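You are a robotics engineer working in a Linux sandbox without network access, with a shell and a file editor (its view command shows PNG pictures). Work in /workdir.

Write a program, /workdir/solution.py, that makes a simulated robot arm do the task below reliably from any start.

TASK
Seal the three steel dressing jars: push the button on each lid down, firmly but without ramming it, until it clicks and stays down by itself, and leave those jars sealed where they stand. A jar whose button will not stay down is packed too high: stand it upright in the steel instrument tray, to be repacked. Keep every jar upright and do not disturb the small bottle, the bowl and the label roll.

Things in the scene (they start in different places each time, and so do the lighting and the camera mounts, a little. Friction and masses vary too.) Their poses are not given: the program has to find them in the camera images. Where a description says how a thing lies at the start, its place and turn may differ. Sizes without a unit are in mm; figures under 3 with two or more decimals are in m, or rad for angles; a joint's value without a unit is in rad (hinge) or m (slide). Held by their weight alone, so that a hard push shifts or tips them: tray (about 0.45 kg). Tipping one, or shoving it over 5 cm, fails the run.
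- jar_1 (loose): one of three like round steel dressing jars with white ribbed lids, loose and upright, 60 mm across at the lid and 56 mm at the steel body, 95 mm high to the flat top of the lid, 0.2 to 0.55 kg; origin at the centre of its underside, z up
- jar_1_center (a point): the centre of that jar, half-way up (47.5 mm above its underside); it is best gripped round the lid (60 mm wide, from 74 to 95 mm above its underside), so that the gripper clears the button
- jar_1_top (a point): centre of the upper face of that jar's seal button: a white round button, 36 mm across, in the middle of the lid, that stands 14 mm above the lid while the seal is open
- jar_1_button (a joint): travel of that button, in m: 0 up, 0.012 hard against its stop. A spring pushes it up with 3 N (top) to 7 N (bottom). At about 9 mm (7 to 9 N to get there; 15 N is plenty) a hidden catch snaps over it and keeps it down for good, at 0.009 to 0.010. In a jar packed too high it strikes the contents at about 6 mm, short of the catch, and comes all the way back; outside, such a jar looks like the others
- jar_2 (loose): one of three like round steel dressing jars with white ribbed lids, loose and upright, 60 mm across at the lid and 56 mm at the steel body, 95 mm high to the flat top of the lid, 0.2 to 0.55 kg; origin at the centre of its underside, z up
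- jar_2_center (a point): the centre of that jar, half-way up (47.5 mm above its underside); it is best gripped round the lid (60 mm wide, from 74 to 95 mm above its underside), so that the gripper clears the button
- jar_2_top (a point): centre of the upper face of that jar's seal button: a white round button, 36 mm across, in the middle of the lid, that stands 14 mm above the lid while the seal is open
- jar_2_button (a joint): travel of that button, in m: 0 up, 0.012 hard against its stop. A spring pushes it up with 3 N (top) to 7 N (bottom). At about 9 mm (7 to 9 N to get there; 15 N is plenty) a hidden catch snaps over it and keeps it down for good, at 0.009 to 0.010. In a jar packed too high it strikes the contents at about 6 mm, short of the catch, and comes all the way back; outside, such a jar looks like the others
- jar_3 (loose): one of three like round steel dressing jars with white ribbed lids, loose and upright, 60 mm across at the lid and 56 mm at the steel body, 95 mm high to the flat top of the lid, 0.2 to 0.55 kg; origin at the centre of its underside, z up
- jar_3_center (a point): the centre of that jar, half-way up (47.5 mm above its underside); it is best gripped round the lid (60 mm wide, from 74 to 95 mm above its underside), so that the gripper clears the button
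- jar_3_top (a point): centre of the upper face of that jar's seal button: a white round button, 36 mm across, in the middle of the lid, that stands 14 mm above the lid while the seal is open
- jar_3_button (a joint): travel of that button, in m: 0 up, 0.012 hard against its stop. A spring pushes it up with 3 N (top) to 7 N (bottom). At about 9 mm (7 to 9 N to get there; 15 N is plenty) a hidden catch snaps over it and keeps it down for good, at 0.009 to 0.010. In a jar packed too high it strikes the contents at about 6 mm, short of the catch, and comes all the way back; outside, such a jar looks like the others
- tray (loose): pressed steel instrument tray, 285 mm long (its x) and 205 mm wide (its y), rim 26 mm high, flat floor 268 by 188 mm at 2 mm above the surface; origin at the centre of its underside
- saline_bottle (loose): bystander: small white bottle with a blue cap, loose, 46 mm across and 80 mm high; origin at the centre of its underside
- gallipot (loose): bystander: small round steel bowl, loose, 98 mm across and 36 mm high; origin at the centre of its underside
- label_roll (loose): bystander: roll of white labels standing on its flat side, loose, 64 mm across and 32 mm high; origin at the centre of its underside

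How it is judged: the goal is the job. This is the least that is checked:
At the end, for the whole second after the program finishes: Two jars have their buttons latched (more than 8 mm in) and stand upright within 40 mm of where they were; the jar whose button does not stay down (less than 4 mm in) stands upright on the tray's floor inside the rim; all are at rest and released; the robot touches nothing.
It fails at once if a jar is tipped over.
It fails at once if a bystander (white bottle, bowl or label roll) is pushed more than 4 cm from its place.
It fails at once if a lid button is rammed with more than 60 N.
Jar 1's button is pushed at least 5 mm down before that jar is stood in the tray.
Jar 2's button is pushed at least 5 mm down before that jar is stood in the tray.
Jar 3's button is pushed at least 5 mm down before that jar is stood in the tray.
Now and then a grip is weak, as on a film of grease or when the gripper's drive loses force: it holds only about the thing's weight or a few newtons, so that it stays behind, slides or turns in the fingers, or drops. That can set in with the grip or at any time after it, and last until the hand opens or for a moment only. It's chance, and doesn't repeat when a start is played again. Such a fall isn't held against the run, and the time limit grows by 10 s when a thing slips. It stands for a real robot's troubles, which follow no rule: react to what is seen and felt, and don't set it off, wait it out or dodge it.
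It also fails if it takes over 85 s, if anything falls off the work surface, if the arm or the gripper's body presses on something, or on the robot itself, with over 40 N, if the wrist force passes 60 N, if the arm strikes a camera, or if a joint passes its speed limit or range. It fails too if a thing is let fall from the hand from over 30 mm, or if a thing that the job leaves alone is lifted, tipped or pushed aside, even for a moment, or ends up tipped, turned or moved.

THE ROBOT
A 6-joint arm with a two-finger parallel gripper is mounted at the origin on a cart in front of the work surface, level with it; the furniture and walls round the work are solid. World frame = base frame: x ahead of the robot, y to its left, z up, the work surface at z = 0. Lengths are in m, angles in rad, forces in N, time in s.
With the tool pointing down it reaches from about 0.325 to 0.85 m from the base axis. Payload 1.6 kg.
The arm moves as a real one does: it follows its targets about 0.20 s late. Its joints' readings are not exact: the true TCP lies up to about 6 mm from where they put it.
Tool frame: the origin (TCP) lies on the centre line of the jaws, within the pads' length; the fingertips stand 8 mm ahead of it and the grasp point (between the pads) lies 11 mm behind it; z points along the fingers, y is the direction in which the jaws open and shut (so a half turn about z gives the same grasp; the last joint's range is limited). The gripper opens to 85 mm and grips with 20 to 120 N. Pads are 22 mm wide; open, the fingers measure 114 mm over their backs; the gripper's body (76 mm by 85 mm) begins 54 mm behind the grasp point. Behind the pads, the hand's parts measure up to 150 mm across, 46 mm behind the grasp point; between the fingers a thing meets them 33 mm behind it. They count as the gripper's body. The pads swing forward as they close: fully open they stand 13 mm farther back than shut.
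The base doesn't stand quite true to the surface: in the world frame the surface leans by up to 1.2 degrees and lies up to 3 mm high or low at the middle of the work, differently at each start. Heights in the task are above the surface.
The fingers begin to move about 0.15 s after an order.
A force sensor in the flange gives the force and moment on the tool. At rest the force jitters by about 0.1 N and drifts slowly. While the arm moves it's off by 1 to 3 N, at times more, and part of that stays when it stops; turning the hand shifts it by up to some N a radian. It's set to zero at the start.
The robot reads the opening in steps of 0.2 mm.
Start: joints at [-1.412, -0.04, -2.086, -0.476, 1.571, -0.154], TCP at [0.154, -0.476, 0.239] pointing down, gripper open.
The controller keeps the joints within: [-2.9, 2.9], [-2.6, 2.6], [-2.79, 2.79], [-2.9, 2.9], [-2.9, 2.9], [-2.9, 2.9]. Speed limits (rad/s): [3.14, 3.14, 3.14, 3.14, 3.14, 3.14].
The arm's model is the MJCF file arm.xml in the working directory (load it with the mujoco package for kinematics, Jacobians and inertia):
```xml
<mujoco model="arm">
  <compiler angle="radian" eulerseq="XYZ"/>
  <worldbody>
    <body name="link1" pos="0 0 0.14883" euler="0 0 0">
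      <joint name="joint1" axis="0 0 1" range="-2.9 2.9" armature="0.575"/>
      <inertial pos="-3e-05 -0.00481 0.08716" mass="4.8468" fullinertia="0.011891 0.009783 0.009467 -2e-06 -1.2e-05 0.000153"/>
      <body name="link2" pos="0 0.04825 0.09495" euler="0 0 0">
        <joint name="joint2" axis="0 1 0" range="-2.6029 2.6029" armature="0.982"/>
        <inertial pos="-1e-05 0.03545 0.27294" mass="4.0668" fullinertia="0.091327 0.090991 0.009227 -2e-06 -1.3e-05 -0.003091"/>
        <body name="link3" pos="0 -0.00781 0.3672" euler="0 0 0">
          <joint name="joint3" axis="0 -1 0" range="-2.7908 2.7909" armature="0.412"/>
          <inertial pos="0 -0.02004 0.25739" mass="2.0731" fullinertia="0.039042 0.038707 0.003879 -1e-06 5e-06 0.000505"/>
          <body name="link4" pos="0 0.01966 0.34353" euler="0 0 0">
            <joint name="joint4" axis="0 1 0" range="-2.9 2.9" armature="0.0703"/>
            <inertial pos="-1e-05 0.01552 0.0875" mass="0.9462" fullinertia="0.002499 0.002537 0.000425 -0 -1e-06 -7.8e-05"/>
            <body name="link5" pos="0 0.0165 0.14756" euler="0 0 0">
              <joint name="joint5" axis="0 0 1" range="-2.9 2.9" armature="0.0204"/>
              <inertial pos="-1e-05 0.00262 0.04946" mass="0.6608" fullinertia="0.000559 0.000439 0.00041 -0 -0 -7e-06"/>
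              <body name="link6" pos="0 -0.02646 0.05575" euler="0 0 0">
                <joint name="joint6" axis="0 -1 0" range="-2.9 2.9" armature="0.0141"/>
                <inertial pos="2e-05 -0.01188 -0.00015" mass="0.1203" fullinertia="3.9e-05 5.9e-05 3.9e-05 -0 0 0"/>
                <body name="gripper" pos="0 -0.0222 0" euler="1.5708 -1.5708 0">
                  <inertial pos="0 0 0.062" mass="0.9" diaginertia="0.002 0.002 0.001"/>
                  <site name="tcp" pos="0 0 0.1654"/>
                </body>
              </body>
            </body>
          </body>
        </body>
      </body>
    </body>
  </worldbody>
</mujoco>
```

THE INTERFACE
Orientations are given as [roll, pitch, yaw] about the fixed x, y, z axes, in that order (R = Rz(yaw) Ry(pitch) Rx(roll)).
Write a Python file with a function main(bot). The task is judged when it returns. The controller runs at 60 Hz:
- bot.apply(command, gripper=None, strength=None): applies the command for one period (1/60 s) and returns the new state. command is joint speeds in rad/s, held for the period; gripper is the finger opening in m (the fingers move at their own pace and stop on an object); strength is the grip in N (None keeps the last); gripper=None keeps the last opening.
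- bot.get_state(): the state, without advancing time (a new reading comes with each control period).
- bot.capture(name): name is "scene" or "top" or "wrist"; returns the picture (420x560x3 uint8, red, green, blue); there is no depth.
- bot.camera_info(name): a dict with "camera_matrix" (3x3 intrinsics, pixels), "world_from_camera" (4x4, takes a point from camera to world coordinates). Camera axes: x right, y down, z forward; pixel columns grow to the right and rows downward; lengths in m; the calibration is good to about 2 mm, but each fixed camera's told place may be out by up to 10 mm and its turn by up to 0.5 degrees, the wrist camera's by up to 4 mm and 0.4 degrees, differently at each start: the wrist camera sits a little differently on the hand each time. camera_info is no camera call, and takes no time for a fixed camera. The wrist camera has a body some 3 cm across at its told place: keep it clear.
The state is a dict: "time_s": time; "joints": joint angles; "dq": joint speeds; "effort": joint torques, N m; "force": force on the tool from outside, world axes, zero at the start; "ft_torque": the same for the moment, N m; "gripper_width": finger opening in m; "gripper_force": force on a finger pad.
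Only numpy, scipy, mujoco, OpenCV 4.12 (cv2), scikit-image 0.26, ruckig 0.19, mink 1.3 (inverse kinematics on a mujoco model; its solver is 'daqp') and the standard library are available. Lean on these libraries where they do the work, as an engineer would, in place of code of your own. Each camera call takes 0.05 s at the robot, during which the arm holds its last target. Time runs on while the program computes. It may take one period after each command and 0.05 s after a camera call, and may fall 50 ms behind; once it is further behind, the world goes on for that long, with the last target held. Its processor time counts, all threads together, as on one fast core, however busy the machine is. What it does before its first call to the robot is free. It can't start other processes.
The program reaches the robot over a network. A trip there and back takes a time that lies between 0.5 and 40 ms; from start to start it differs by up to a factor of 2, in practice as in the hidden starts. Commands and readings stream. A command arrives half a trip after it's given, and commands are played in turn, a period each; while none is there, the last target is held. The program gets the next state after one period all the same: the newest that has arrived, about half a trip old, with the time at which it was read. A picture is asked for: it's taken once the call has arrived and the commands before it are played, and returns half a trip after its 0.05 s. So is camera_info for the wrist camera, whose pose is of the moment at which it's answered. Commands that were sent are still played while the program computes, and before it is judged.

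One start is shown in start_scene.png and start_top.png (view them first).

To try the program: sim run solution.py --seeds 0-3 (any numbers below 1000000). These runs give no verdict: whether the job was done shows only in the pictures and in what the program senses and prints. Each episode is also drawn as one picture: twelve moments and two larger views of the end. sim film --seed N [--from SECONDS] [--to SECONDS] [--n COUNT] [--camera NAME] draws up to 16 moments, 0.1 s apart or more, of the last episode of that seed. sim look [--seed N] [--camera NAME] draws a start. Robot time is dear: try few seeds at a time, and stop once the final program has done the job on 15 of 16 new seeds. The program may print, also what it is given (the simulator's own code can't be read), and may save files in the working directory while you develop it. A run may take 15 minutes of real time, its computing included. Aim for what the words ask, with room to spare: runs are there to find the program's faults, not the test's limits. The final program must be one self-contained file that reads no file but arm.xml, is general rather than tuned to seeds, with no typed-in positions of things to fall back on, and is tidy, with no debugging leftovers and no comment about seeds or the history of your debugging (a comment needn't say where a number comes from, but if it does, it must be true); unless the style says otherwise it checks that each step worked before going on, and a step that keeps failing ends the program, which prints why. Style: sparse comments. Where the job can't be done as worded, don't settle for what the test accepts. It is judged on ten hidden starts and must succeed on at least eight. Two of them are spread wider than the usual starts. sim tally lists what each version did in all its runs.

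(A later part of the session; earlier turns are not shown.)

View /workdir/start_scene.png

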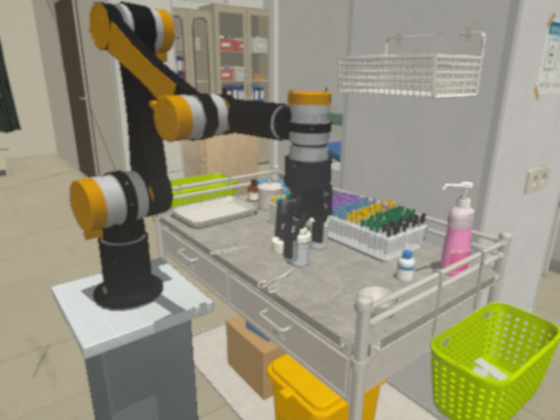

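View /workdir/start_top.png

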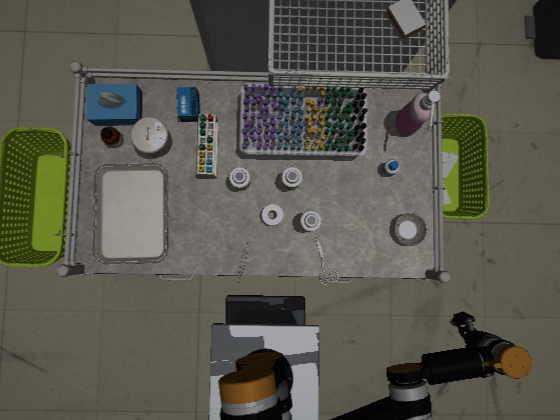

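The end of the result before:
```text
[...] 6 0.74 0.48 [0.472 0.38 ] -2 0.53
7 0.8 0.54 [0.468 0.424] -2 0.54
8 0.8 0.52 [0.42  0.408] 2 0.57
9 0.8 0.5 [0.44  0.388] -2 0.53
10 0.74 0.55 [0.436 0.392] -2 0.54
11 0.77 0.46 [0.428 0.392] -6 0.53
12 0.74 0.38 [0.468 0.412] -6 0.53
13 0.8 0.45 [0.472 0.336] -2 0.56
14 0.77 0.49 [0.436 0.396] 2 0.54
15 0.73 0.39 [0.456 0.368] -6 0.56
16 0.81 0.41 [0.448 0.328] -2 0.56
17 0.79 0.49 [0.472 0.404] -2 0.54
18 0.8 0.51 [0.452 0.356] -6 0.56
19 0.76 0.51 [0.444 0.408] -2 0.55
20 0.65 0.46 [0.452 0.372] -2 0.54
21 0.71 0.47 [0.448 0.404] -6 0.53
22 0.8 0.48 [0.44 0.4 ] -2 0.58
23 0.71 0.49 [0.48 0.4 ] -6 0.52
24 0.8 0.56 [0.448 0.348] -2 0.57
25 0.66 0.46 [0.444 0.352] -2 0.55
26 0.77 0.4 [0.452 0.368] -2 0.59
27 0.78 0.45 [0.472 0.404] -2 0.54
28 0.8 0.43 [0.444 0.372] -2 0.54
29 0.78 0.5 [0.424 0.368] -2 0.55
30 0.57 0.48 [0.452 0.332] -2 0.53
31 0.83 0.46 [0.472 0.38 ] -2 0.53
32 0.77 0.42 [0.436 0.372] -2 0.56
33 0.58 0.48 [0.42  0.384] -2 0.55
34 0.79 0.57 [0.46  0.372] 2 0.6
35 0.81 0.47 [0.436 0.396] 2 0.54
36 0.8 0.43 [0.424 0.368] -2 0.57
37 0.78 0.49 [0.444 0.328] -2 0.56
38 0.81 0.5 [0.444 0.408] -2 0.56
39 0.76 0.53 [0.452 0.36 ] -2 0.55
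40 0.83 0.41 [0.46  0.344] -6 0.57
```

```bash
cd /workdir; cat > p1.py <<'E'
import numpy as np, pickle, mujoco, mink, cv2
from ruckig import Ruckig, InputParameter, OutputParameter, Result
from skimage.feature import peak_local_max
E
sed -n '3,8p' vis.py >> p1.py; sed -n '/^LO=/,/GaussianBlur/p' vis.py >> p1.py; cat >> p1.py <<'E'
DT=1/60
M=mujoco.MjModel.from_xml_path('arm.xml');D=mujoco.MjData(M)
LOG=[];PICS=[]
def fk(q):
    D.qpos[:]=q;mujoco.mj_kinematics(M,D);T=np.eye(4);T[:3,:3]=D.site_xmat[0].reshape(3,3);T[:3,3]=D.site_xpos[0];return T
class Arm:
    def __init__(s,bot):
        s.cfg=mink.Configuration(M);s.task=mink.FrameTask('tcp','site',1,0.3)
        s.bot=bot;s.s=bot.get_state();s.cfg.update(s.s['joints']);T=fk(s.s['joints']);s.p=np.r_[T[:3,3],np.arctan2(T[1,0],T[0,0])];s.g=0.0;s.tag=0
    def step(s,p):
        s.p=np.array(p)
        s.task.set_target(mink.SE3.from_rotation_and_translation(mink.SO3.from_rpy_radians(np.pi,0,p[3]),s.p[:3]))
        v=mink.solve_ik(s.cfg,[s.task],DT,'daqp',damping=1e-8);v/=max(1,abs(v).max()/2.4);s.cfg.integrate_inplace(v,DT)
        s.s=s.bot.apply(v,s.g,60)
        LOG.append(np.r_[s.s['time_s'],s.tag,s.p[:3],fk(s.s['joints'])[:3,3],s.s['force'],s.s['ft_torque'],s.s['gripper_width'],s.s['gripper_force']])
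    def wait(s,t):
        for _ in range(int(t*60)):s.step(s.p)
    def move(s,p,v=0.4):
        o=Ruckig(4,DT);i=InputParameter(4);u=OutputParameter(4)
        i.current_position=list(s.p);i.target_position=list(p);i.max_velocity=[v]*3+[1.6];i.max_acceleration=[1.2]*3+[5];i.max_jerk=[8]*3+[30]
        while True:
            r=o.update(i,u);s.step(u.new_position);u.pass_to_input(i)
            if r!=Result.Working:break
    def pic(s):
        s.wait(0.5);im=s.bot.capture('wrist');c=s.bot.camera_info('wrist');PICS.append((im,c['camera_matrix'],c['world_from_camera'],fk(s.s['joints']),s.xy))
def main(bot):
    a=Arm(bot);c=bot.camera_info('top');v=View(bot.capture('top'),c['camera_matrix'],c['world_from_camera'])
    P=v.plan(LO,N,ST,0.105); g=np.log(P.mean(2)+10)
    t=rings(ST,[(0.0105,0.05),(0.0165,1),(0.020,0.2),(0.029,1),(0.034,0)]); h=len(t)//2
    sc=cv2.matchTemplate(np.pad(g,h,mode='edge'),t,cv2.TM_CCOEFF_NORMED)
    r=np.hypot(*np.mgrid[-h:h+1,-h:h+1])*ST;J=[]
    for i,j in peak_local_max(sc,min_distance=20,num_peaks=25):
        p=P[i-h:i+h+1,j-h:j+h+1]; c=p[r<0.011].mean(0)/p[(r>0.022)&(r<0.027)].mean(0)
        if c.mean()<0.9 and c[2]/c[0]>0.945: J.append(LO+ST*np.array([i,j]))
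    J=sorted(J[:3],key=lambda p:p[1]);print(J)
    for k,(x,y) in enumerate(J):
        a.xy=(x,y)
        a.move([x,y,0.22,0]);a.pic()
        if k==0:
            for yaw in(-1.57,1.57): a.move([x,y,0.16,yaw]);a.pic()
        a.move([x,y,0.16,0]);a.pic()
        a.move([x,y,0.13,0]);a.pic();f0=a.s['force'][2];a.tag=k+1
        while a.s['force'][2]-f0<11 and a.p[2]>0.09: a.step(a.p-[0,0,0.005*DT,0])
        a.wait(0.7);a.move([x,y,0.13,0],0.01);a.wait(0.3);a.tag=0;a.pic()
        a.move([x,y,0.16,0]);a.pic()
    pickle.dump((np.array(LOG),PICS),open('d/p1.pkl','wb'))
E
sim run p1.py --seeds 1; cat > plot.py <<'E'
import pickle,numpy as np,cv2
np.set_printoptions(precision=2,suppress=True,linewidth=200,threshold=100000)
L,P=pickle.load(open('d/p1.pkl','rb'))
I=[p[0][...,::-1] for p in P];I+=[I[0]*0]*(20-len(I))
cv2.imwrite('m.png',np.vstack([np.hstack(I[i:i+4]) for i in range(0,20,4)]))
for k in(1,2,3):
    l=L[L[:,1]==k][::10];print(np.c_[l[:,0],l[:,4]*1e3,l[:,7]*1e3,(l[:,5:7]-l[:,2:4])*1e3,l[:,8:14],l[:,14]*1e3,l[:,15]])
E
python plot.py; python -c "import matplotlib"
```

View /workdir/m.png

```text
seed 1: ran (55.95 s)
  peaks (forces smoothed over 0.04 s; joint_speed as a share of its limit): {'wrist_N': 15.65, 'joint_speed': 0.51}
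  printed:
    [array([ 0.558, -0.216]), array([ 0.564, -0.11 ]), array([0.504, 0.12 ])]
seed 1 drawn, picture: /workdir/pics/film_2_1.png
1 run
[[ 10.25 129.92 132.76   2.04   0.13   2.36   7.9    0.17   0.04  -0.01   0.14   0.     0.  ]
 [ 10.42 129.08 132.5    2.03   0.14   2.47   8.25   0.15   0.04  -0.01   0.14   0.     0.  ]
 [ 10.58 128.25 131.81   2.01   0.15   2.59   8.11   0.29   0.04  -0.01   0.14   0.     0.  ]
 [ 10.75 127.42 130.99   2.     0.15   2.67   8.27   0.27   0.04  -0.     0.14   0.     0.  ]
 [ 10.92 126.58 130.17   2.     0.15   2.74   8.23   0.19   0.03  -0.01   0.15   0.     0.  ]
 [ 11.08 125.75 129.33   2.01   0.15   2.35   8.34   0.72   0.04  -0.     0.15   0.     0.  ]
 [ 11.25 124.92 128.5    2.01   0.15   2.63   8.13   0.32   0.04  -0.     0.14   0.     0.  ]
 [ 11.42 124.08 127.67   2.01   0.14   2.62   8.09   0.16   0.04  -0.     0.14   0.     0.  ]
 [ 11.58 123.25 126.83   2.02   0.15   2.92   8.02   0.33   0.05  -0.     0.14   0.     0.  ]
 [ 11.75 122.42 125.99   2.02   0.14   2.72   8.2    0.22   0.04  -0.     0.14   0.     0.  ]
 [ 11.92 121.58 125.16   2.02   0.14   2.27   8.07   0.19   0.04   0.     0.14   0.     0.  ]
 [ 12.08 120.75 124.33   2.02   0.14   2.73   7.68   0.06   0.04  -0.01   0.13   0.     0.  ]
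 [ 12.25 119.92 123.49   2.03   0.14   2.66   8.17   0.32   0.05  -0.     0.13   0.     0.  ]
 [ 12.42 119.08 122.66   2.03   0.14   2.44   7.66   0.65   0.04  -0.01   0.14   0.     0.  ]
 [ 12.58 118.25 121.82   2.03   0.14   2.51   8.31   0.37   0.04  -0.01   0.15   0.     0.  ]
 [ 12.75 117.42 120.99   2.03   0.14   2.05   8.04   0.69   0.04  -0.01   0.14   0.     0.  ]
 [ 12.92 116.58 120.15   2.04   0.13   2.29   8.25   0.8    0.04  -0.01   0.14   0.     0.  ]
 [ 13.08 115.75 119.31   2.04   0.13   2.33   8.3    0.54   0.04  -0.01   0.14   0.     0.  ]
 [ 13.25 114.92 118.48   2.04   0.13   2.54   8.29   0.61   0.04  -0.01   0.14   0.     0.  ]
 [ 13.42 114.08 117.65   2.05   0.13   2.41   8.1    0.51   0.04  -0.01   0.14   0.     0.  ]
 [ 13.58 113.25 116.81   2.05   0.13   2.15   8.06   0.53   0.04  -0.01   0.13   0.     0.  ]
 [ 13.75 112.42 115.97   2.05   0.13   2.61   8.23   0.5    0.04  -0.     0.14   0.     0.  ]
 [ 13.92 111.58 115.14   2.05   0.12   2.42   8.52   0.28   0.04  -0.01   0.14   0.     0.  ]
 [ 14.08 110.75 114.31   2.05   0.12   2.61   8.45   0.41   0.04  -0.     0.15   0.     0.  ]
 [ 14.25 109.92 113.47   2.05   0.12   2.54   8.33   0.62   0.04  -0.01   0.15   0.     0.  ]
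 [ 14.42 109.08 112.64   2.06   0.12   2.14   8.24  -0.03   0.04  -0.01   0.14   0.     0.01]
 [ 14.58 108.25 112.28   2.34  -0.01   1.04   9.11   3.04   0.16   0.22   0.15  -0.     1.45]
 [ 14.75 107.42 111.32   2.27   0.02   1.81   8.59   3.41   0.13   0.16   0.14  -0.     1.61]
 [ 14.92 106.58 110.4    2.24   0.03   1.65   9.02   3.81   0.11   0.13   0.14  -0.     1.77]
 [ 15.08 105.75 109.53   2.22   0.03   1.73   8.3    4.48   0.1    0.14   0.13  -0.     2.03]
 [ 15.25 104.92 108.88   2.31  -0.01   0.52   9.23   6.27   0.2    0.38   0.13  -0.     3.12]
 [ 15.42 104.08 108.24   2.41  -0.06   0.58   9.09   7.27   0.23   0.4    0.13  -0.     3.46]
 [ 15.58 103.25 107.56   2.52  -0.1   -0.05   8.81   7.72   0.24   0.45   0.13  -0.     3.79]
 [ 15.75 102.42 106.86   2.6   -0.13  -0.18   9.5    7.92   0.25   0.44   0.13  -0.     3.98]
 [ 15.92 101.58 105.9    2.53  -0.11   0.51   9.32   7.16   0.19   0.36   0.13  -0.     3.47]
 [ 16.08 100.75 104.84   2.44  -0.07   1.81   8.13   5.17   0.09   0.07   0.13  -0.     2.47]
 [ 16.25  99.92 103.56   2.2    0.07   3.04   7.81   1.97  -0.03  -0.16   0.14   0.     0.79]
 [ 16.42  99.08 102.87   2.31  -0.     3.16   7.93   4.62  -0.04  -0.14   0.14   0.     2.21]
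 [ 16.58  98.25 102.28   2.38  -0.06   1.63   8.46   6.6    0.09   0.13   0.15  -0.     3.19]
 [ 16.75  97.42 101.49   2.38  -0.06   1.01   8.7    7.42   0.09   0.19   0.13  -0.     3.33]
 [ 16.92  96.58 100.67   2.38  -0.06   1.12   8.59   7.46   0.11   0.26   0.14  -0.     3.48]
 [ 17.08  95.75 100.32   2.68  -0.18  -0.32   9.26  10.82   0.26   0.49   0.12  -0.     5.23]
 [ 17.25  95.5  100.25   3.13  -0.34  -0.66   9.87  13.45   0.29   0.59   0.13  -0.     6.6 ]
 [ 17.42  95.5  100.22   3.32  -0.41  -1.03  10.06  14.27   0.3    0.64   0.12  -0.     7.02]
 [ 17.58  95.5  100.22   3.36  -0.42  -0.66   9.86  14.49   0.3    0.64   0.12  -0.     7.09]
 [ 17.75  95.5  100.22   3.37  -0.43  -0.64   9.63  14.74   0.29   0.64   0.12  -0.     7.11]
 [ 17.92  95.98 100.22   3.37  -0.42  -0.68  10.01  14.56   0.29   0.64   0.12  -0.     7.12]
 [ 18.08  97.65 100.22   3.37  -0.42  -0.76   9.76  14.57   0.3    0.64   0.13  -0.     7.12]
 [ 18.25  99.31 100.31   3.02  -0.22   4.16   7.47  10.93  -0.11  -0.29   0.14  -0.     5.16]
 [ 18.42 100.98 100.55   2.27   0.29   3.49   7.44   6.85  -0.1   -0.26   0.14   0.     3.29]
 [ 18.58 102.65 101.56   1.84   0.63   3.78   7.53   6.43  -0.09  -0.25   0.14   0.     3.12]
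 [ 18.75 104.31 102.88   1.58   0.79   3.9    7.32   5.36  -0.07  -0.23   0.14   0.     2.47]
 [ 18.92 105.98 103.63   0.74   1.18   2.53   7.68   0.01   0.03   0.     0.14   0.     0.  ]
 [ 19.08 107.65 106.5    1.1    0.5    2.62   7.8   -0.08   0.04  -0.01   0.14   0.     0.  ]
 [ 19.25 109.31 109.26   1.63   0.21   2.77   7.81   0.46   0.04  -0.01   0.14   0.     0.  ]
 [ 19.42 110.98 111.37   1.85   0.09   2.74   8.04  -0.3    0.04   0.     0.14   0.     0.  ]
 [ 19.58 112.65 113.21   1.93   0.05   2.56   7.86  -0.13   0.04   0.     0.13   0.     0.  ]
 [ 19.75 114.31 114.94   1.96   0.03   2.2    7.76  -0.14   0.04   0.01   0.13   0.     0.  ]
 [ 19.92 115.98 116.64   2.     0.06   2.42   7.86   0.02   0.04   0.     0.14   0.     0.  ]
 [ 20.08 117.65 118.31   2.01   0.1    2.1    8.04  -0.15   0.04   0.01   0.14   0.     0.  ]
 [ 20.25 119.31 119.99   2.02   0.11   2.55   8.05  -0.21   0.04   0.     0.14   0.     0.  ]
 [ 20.42 120.98 121.66   2.02   0.12   2.75   8.42  -0.5    0.05   0.01   0.14   0.     0.  ]
 [ 20.58 122.65 123.33   2.02   0.13   2.31   7.74  -0.05   0.04  -0.01   0.13   0.     0.  ]
 [ 20.75 124.31 125.     2.01   0.13   2.35   7.74  -0.05   0.04   0.     0.14   0.     0.  ]
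 [ 20.92 125.98 126.67   2.01   0.14   2.08   7.79  -0.35   0.04   0.     0.14   0.     0.  ]
 [ 21.08 127.65 128.34   2.01   0.14   2.35   7.86  -0.13   0.04   0.     0.14   0.     0.  ]
 [ 21.25 129.31 130.01   2.     0.14   2.79   7.92  -0.37   0.04   0.     0.14   0.     0.  ]
 [ 21.42 130.   131.64   2.01   0.14   2.59   8.22   0.26   0.05   0.     0.14   0.     0.  ]
 [ 21.58 130.   132.41   2.     0.14   2.64   8.18  -0.03   0.04  -0.     0.14   0.     0.  ]]
[[ 26.85 129.92 132.69   1.99   0.47   2.47   8.02   0.51   0.04  -0.     0.14   0.     0.  ]
 [ 27.02 129.08 132.44   1.99   0.47   2.45   8.12   0.4    0.03  -0.     0.14   0.     0.  ]
 [ 27.18 128.25 131.74   1.96   0.48   2.31   7.81   0.25   0.04  -0.01   0.13   0.     0.  ]
 [ 27.35 127.42 130.94   1.96   0.48   2.38   7.88   0.65   0.04  -0.01   0.14   0.     0.  ]
 [ 27.52 126.58 130.1    1.96   0.48   2.44   7.85   0.3    0.03  -0.01   0.13   0.     0.  ]
 [ 27.68 125.75 129.27   1.96   0.48   2.22   7.91   0.53   0.03   0.     0.14   0.     0.  ]
 [ 27.85 124.92 128.44   1.96   0.48   2.33   8.43   0.38   0.04  -0.01   0.15   0.     0.  ]
 [ 28.02 124.08 127.6    1.97   0.48   2.43   8.28   0.49   0.03  -0.     0.15   0.     0.  ]
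 [ 28.18 123.25 126.77   1.97   0.48   2.7    8.17   0.3    0.04  -0.     0.14   0.     0.  ]
 [ 28.35 122.42 125.93   1.97   0.48   2.87   8.1    0.29   0.04  -0.01   0.14   0.     0.  ]
 [ 28.52 121.58 125.1    1.98   0.48   2.8    7.7    0.59   0.04  -0.     0.15   0.     0.  ]
 [ 28.68 120.75 124.27   1.99   0.49   2.53   8.38   0.03   0.04  -0.     0.14   0.     0.  ]
 [ 28.85 119.92 123.43   1.99   0.49   2.61   8.04   0.     0.03   0.     0.14   0.     0.  ]
 [ 29.02 119.08 122.6    1.99   0.49   2.82   8.17   0.12   0.04  -0.01   0.15   0.     0.  ]
 [ 29.18 118.25 121.76   1.99   0.49   2.58   8.56   0.39   0.04  -0.01   0.14   0.     0.  ]
 [ 29.35 117.42 120.93   2.     0.49   2.45   8.04   0.02   0.04  -0.01   0.15   0.     0.  ]
 [ 29.52 116.58 120.09   2.     0.49   2.6    8.29   0.33   0.04  -0.01   0.14   0.     0.  ]
 [ 29.68 115.75 119.25   2.     0.49   2.84   8.26   0.15   0.04  -0.     0.15   0.     0.  ]
 [ 29.85 114.92 118.42   2.     0.48   2.69   8.1    0.25   0.04  -0.01   0.14   0.     0.  ]
 [ 30.02 114.08 117.59   2.01   0.48   2.38   8.09   0.01   0.03  -0.01   0.14   0.     0.  ]
 [ 30.18 113.25 116.75   2.01   0.48   2.07   8.28   0.     0.04  -0.01   0.15   0.     0.  ]
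 [ 30.35 112.42 115.91   2.01   0.48   2.6    8.18   0.37   0.04  -0.01   0.14   0.     0.  ]
 [ 30.52 111.58 115.08   2.02   0.48   2.64   8.29   0.12   0.04  -0.01   0.15   0.     0.  ]
 [ 30.68 110.75 114.25   2.02   0.48   2.71   8.7    0.25   0.04  -0.01   0.15   0.     0.  ]
 [ 30.85 109.92 113.41   2.02   0.48   2.41   8.22   0.41   0.04  -0.02   0.14   0.     0.  ]
 [ 31.02 109.08 112.58   2.02   0.48   2.52   8.17   0.24   0.04   0.     0.14   0.     0.  ]
 [ 31.18 108.25 112.15   2.28   0.45   1.43   8.82   3.21   0.12   0.24   0.14  -0.     1.44]
 [ 31.35 107.42 111.24   2.24   0.47   1.36   8.4    3.74   0.08   0.22   0.13  -0.     1.59]
 [ 31.52 106.58 110.32   2.21   0.47   1.54   8.17   4.23   0.07   0.19   0.13  -0.     1.75]
 [ 31.68 105.75 109.44   2.18   0.48   1.36   8.31   4.17   0.07   0.19   0.13  -0.     1.97]
 [ 31.85 104.92 108.77   2.28   0.47  -0.06   8.92   6.6    0.12   0.41   0.13  -0.     3.08]
 [ 32.02 104.08 108.11   2.38   0.46  -0.26   9.1    7.16   0.14   0.5    0.13  -0.     3.44]
 [ 32.18 103.25 107.46   2.52   0.47  -0.27   8.93   7.88   0.14   0.51   0.13  -0.     3.76]
 [ 32.35 102.42 106.72   2.59   0.47  -0.61   8.98   8.55   0.16   0.54   0.13  -0.     3.97]
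 [ 32.52 101.58 106.19   2.82   0.44  -0.76   9.07  10.34   0.16   0.57   0.12  -0.     4.85]
 [ 32.68 101.42 106.2    3.36   0.5   -2.12   9.19  14.08   0.19   0.84   0.12  -0.     6.82]
 [ 32.85 101.42 106.22   3.57   0.54  -2.42   9.11  15.12   0.2    0.89   0.12  -0.     7.24]
 [ 33.02 101.42 106.09   3.56   0.46  -1.06   8.76  14.08   0.16   0.62   0.11  -0.     6.66]
 [ 33.18 101.42 106.09   3.57   0.47  -0.96   8.75  14.04   0.14   0.63   0.11  -0.     6.65]
 [ 33.35 102.06 106.09   3.57   0.47  -1.21   8.93  13.74   0.14   0.63   0.11  -0.     6.66]
 [ 33.52 103.73 106.09   3.56   0.47  -0.99   8.86  14.2    0.13   0.62   0.11  -0.     6.81]
 [ 33.68 105.4  106.2    3.04   0.67   4.23   7.56   9.29  -0.07  -0.36   0.14  -0.     4.34]
 [ 33.85 107.06 106.7    2.38   1.04   4.55   7.61   6.97  -0.06  -0.34   0.15  -0.     3.38]
 [ 34.02 108.73 107.9    2.01   1.21   4.13   7.59   5.66  -0.04  -0.32   0.14  -0.     2.9 ]
 [ 34.18 110.4  109.19   1.74   1.3    4.2    7.71   4.39  -0.04  -0.29   0.14  -0.     2.14]
 [ 34.35 112.06 110.99   1.51   1.3    4.08   7.36   2.91  -0.    -0.26   0.15  -0.     1.45]
 [ 34.52 113.73 112.73   1.13   1.09   2.63   8.07   0.15   0.04  -0.     0.14   0.     0.  ]
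 [ 34.68 115.4  115.07   1.44   0.73   2.48   7.93   0.11   0.03  -0.     0.13   0.     0.  ]
 [ 34.85 117.06 117.3    1.76   0.57   2.52   7.97  -0.13   0.04   0.     0.14   0.     0.  ]
 [ 35.02 118.73 119.2    1.9    0.5    2.48   7.75   0.17   0.03   0.     0.14   0.     0.  ]
 [ 35.18 120.4  120.96   1.95   0.47   2.28   7.95   0.12   0.04  -0.01   0.15   0.     0.  ]
 [ 35.35 122.06 122.66   1.96   0.46   2.53   8.05  -0.11   0.04   0.     0.14   0.     0.  ]
 [ 35.52 123.73 124.34   1.97   0.46   2.35   7.81   0.06   0.04   0.     0.14   0.     0.  ]
 [ 35.68 125.4  126.02   1.97   0.46   2.32   7.97   0.34   0.04  -0.     0.14   0.     0.  ]
 [ 35.85 127.06 127.69   1.96   0.46   2.47   8.48  -0.1    0.04  -0.     0.14   0.     0.  ]
 [ 36.02 128.73 129.36   1.96   0.46   2.33   8.07   0.1    0.03  -0.     0.14   0.     0.  ]
 [ 36.18 130.   131.03   1.95   0.46   2.12   8.19   0.49   0.04  -0.     0.14   0.     0.  ]
 [ 36.35 130.   132.2    1.97   0.46   2.21   8.11   0.13   0.04   0.     0.14   0.     0.  ]]
[[ 41.97 129.92 132.55   1.69   1.12   2.35   8.     0.72   0.03  -0.01   0.14   0.     0.  ]
 [ 42.13 129.08 132.3    1.68   1.12   2.21   8.07   0.91   0.04  -0.01   0.15   0.     0.  ]
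 [ 42.3  128.25 131.61   1.65   1.12   2.61   7.94   0.41   0.04  -0.01   0.14   0.     0.  ]
 [ 42.47 127.42 130.8    1.65   1.12   2.38   8.08   0.4    0.03  -0.01   0.14   0.     0.  ]
 [ 42.63 126.58 129.97   1.65   1.12   2.28   7.9    0.5    0.04  -0.     0.15   0.     0.  ]
 [ 42.8  125.75 129.13   1.65   1.12   2.49   7.66   0.21   0.04  -0.     0.13   0.     0.  ]
 [ 42.97 124.92 128.3    1.66   1.12   2.44   7.62  -0.05   0.03  -0.01   0.13   0.     0.  ]
 [ 43.13 124.08 127.47   1.66   1.12   2.1    7.9    0.34   0.03  -0.01   0.14   0.     0.  ]
 [ 43.3  123.25 126.63   1.66   1.12   2.37   8.51   0.38   0.04  -0.01   0.13   0.     0.  ]
 [ 43.47 122.42 125.8    1.67   1.12   2.29   8.16   0.28   0.03  -0.     0.14   0.     0.  ]
 [ 43.63 121.58 124.96   1.67   1.12   2.58   7.95   0.52   0.04  -0.     0.14   0.     0.  ]
 [ 43.8  120.75 124.13   1.67   1.12   2.46   7.81   0.19   0.03  -0.01   0.14   0.     0.  ]
 [ 43.97 119.92 123.29   1.67   1.12   2.44   7.97   0.7    0.03  -0.01   0.13   0.     0.  ]
 [ 44.13 119.08 122.45   1.68   1.12   2.32   7.94   0.35   0.03  -0.02   0.14   0.     0.  ]
 [ 44.3  118.25 121.62   1.68   1.12   2.39   8.08   0.26   0.03  -0.01   0.14   0.     0.  ]
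 [ 44.47 117.42 120.78   1.68   1.12   2.34   8.34   0.46   0.03  -0.01   0.14   0.     0.  ]
 [ 44.63 116.58 119.95   1.69   1.12   2.58   7.98   0.06   0.03  -0.     0.14   0.     0.  ]
 [ 44.8  115.75 119.11   1.69   1.12   2.6    7.99   0.34   0.04  -0.     0.14   0.     0.  ]
 [ 44.97 114.92 118.28   1.68   1.17   2.58   7.73  -0.04   0.03  -0.01   0.13   0.     0.  ]
 [ 45.13 114.08 117.44   1.68   1.18   2.51   7.92   0.41   0.04  -0.     0.14   0.     0.  ]
 [ 45.3  113.25 116.61   1.69   1.18   2.67   8.13   0.48   0.04  -0.01   0.14   0.     0.  ]
 [ 45.47 112.42 115.77   1.69   1.18   2.63   8.15   0.61   0.04  -0.01   0.14   0.     0.  ]
 [ 45.63 111.58 114.94   1.69   1.19   2.54   8.03   0.09   0.04  -0.     0.14   0.     0.  ]
 [ 45.8  110.75 114.11   1.7    1.18   2.42   7.77   0.16   0.04  -0.     0.13   0.     0.  ]
 [ 45.97 109.92 113.3    1.72   1.19   2.15   8.06   1.59   0.02   0.06   0.14   0.     0.54]
 [ 46.13 109.08 112.8    1.96   1.22   0.88   8.52   3.22   0.07   0.24   0.13  -0.     1.48]
 [ 46.3  108.25 111.86   1.9    1.21   1.18   8.26   3.67   0.08   0.2    0.14  -0.     1.64]
 [ 46.47 107.42 110.96   1.87   1.21   1.37   8.74   4.65   0.08   0.18   0.13  -0.     1.8 ]
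 [ 46.63 106.58 110.12   1.86   1.21   0.91   8.09   4.7    0.07   0.24   0.13  -0.     2.23]
 [ 46.8  105.75 109.5    2.01   1.23   0.53   8.06   6.95   0.07   0.42   0.13  -0.     3.18]
 [ 46.97 104.92 108.84   2.16   1.24   0.13   8.11   7.71   0.07   0.43   0.13  -0.     3.5 ]
 [ 47.13 104.08 108.12   2.24   1.25  -0.24   8.44   8.17   0.07   0.49   0.13  -0.     3.83]
 [ 47.3  103.25 107.31   2.25   1.25  -0.34   8.15   7.84   0.08   0.5    0.13  -0.     3.77]
 [ 47.47 102.42 106.25   2.08   1.24   0.23   8.22   6.66   0.07   0.4    0.13  -0.     3.06]
 [ 47.63 101.58 105.18   1.94   1.22   1.57   8.14   5.04   0.09   0.16   0.13  -0.     2.33]
 [ 47.8  100.75 103.94   1.65   1.19   3.32   8.53   2.96   0.11  -0.14   0.15  -0.     1.31]
 [ 47.97  99.92 103.41   1.84   1.21   0.69   8.33   6.24   0.07   0.36   0.13  -0.     2.92]
 [ 48.13  99.08 102.76   1.96   1.23   0.59   8.25   6.94   0.08   0.41   0.13  -0.     3.23]
 [ 48.3   98.25 101.96   1.98   1.23   0.43   8.49   7.34   0.08   0.44   0.14  -0.     3.37]
 [ 48.47  97.42 101.19   2.04   1.23   0.39   8.46   7.98   0.08   0.45   0.14  -0.     3.5 ]
 [ 48.63  96.58 101.05   2.61   1.29  -1.36   8.41  12.21   0.09   0.68   0.12  -0.     5.81]
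 [ 48.8   96.58 101.     3.09   1.34  -1.68   8.73  15.08   0.1    0.84   0.12  -0.     7.23]
 [ 48.97  96.58 100.96   3.24   1.34  -1.4    8.17  15.11   0.03   0.74   0.12  -0.     7.25]
 [ 49.13  96.58 100.96   3.27   1.34  -1.46   8.17  15.29   0.04   0.76   0.12  -0.     7.33]
 [ 49.3   96.58 100.96   3.28   1.34  -1.6    8.17  15.52   0.04   0.77   0.12  -0.     7.35]
 [ 49.47  97.56 100.96   3.28   1.34  -1.75   8.27  15.14   0.05   0.78   0.11  -0.     7.35]
 [ 49.63  99.23 100.95   3.12   1.32  -0.81   7.89  15.02  -0.02   0.6    0.12  -0.     7.16]
 [ 49.8  100.9  101.2    2.32   1.25   4.48   8.69   7.45   0.16  -0.35   0.14  -0.     3.47]
 [ 49.97 102.56 102.01   1.6    1.19   4.17   8.88   7.03   0.19  -0.34   0.14  -0.     3.17]
 [ 50.13 104.23 103.41   1.35   1.17   3.95   8.51   5.97   0.18  -0.33   0.14  -0.     2.9 ]
 [ 50.3  105.9  104.08   0.33   1.07   2.43   7.95   0.49   0.07  -0.04   0.14  -0.     0.14]
 [ 50.47 107.56 106.4    0.63   1.07   2.41   7.87   0.68   0.04  -0.01   0.14   0.     0.  ]
 [ 50.63 109.23 109.03   1.27   1.12   2.73   7.85   0.57   0.03  -0.01   0.14   0.     0.  ]
 [ 50.8  110.9  111.11   1.52   1.15   2.66   7.9    0.43   0.03  -0.     0.14   0.     0.  ]
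 [ 50.97 112.56 112.93   1.62   1.16   2.64   8.2    0.51   0.03   0.     0.14   0.     0.  ]
 [ 51.13 114.23 114.66   1.66   1.16   2.53   8.36   0.15   0.04  -0.     0.15   0.     0.  ]
 [ 51.3  115.9  116.35   1.67   1.16   2.22   8.34  -0.12   0.03  -0.     0.14   0.     0.  ]
 [ 51.47 117.56 118.03   1.67   1.16   2.23   8.35  -0.06   0.03  -0.     0.14   0.     0.  ]
 [ 51.63 119.23 119.7    1.67   1.16   2.57   8.05  -0.02   0.04  -0.     0.14   0.     0.  ]
 [ 51.8  120.9  121.37   1.67   1.16   2.59   8.34   0.07   0.04   0.     0.15   0.     0.  ]
 [ 51.97 122.56 123.04   1.66   1.16   2.16   8.24   0.29   0.04   0.     0.14   0.     0.  ]
 [ 52.13 124.23 124.71   1.65   1.16   2.47   7.81   0.09   0.03   0.     0.14   0.     0.  ]
 [ 52.3  125.9  126.39   1.65   1.16   2.32   7.98  -0.07   0.03  -0.     0.14   0.     0.  ]
 [ 52.47 127.56 128.05   1.64   1.16   2.22   8.03   0.04   0.04  -0.01   0.15   0.     0.  ]
 [ 52.63 129.23 129.73   1.64   1.16   2.36   7.49   0.36   0.03  -0.     0.14   0.     0.  ]
 [ 52.8  130.   131.38   1.65   1.16   2.3    8.32   0.42   0.04  -0.01   0.14   0.     0.  ]
 [ 52.97 130.   132.19   1.64   1.16   2.24   8.2    0.43   0.03  -0.01   0.14   0.     0.  ]]
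Traceback (most recent call last):
  File "<string>", line 1, in <module>
    import matplotlib
ModuleNotFoundError: No module named 'matplotlib'
```

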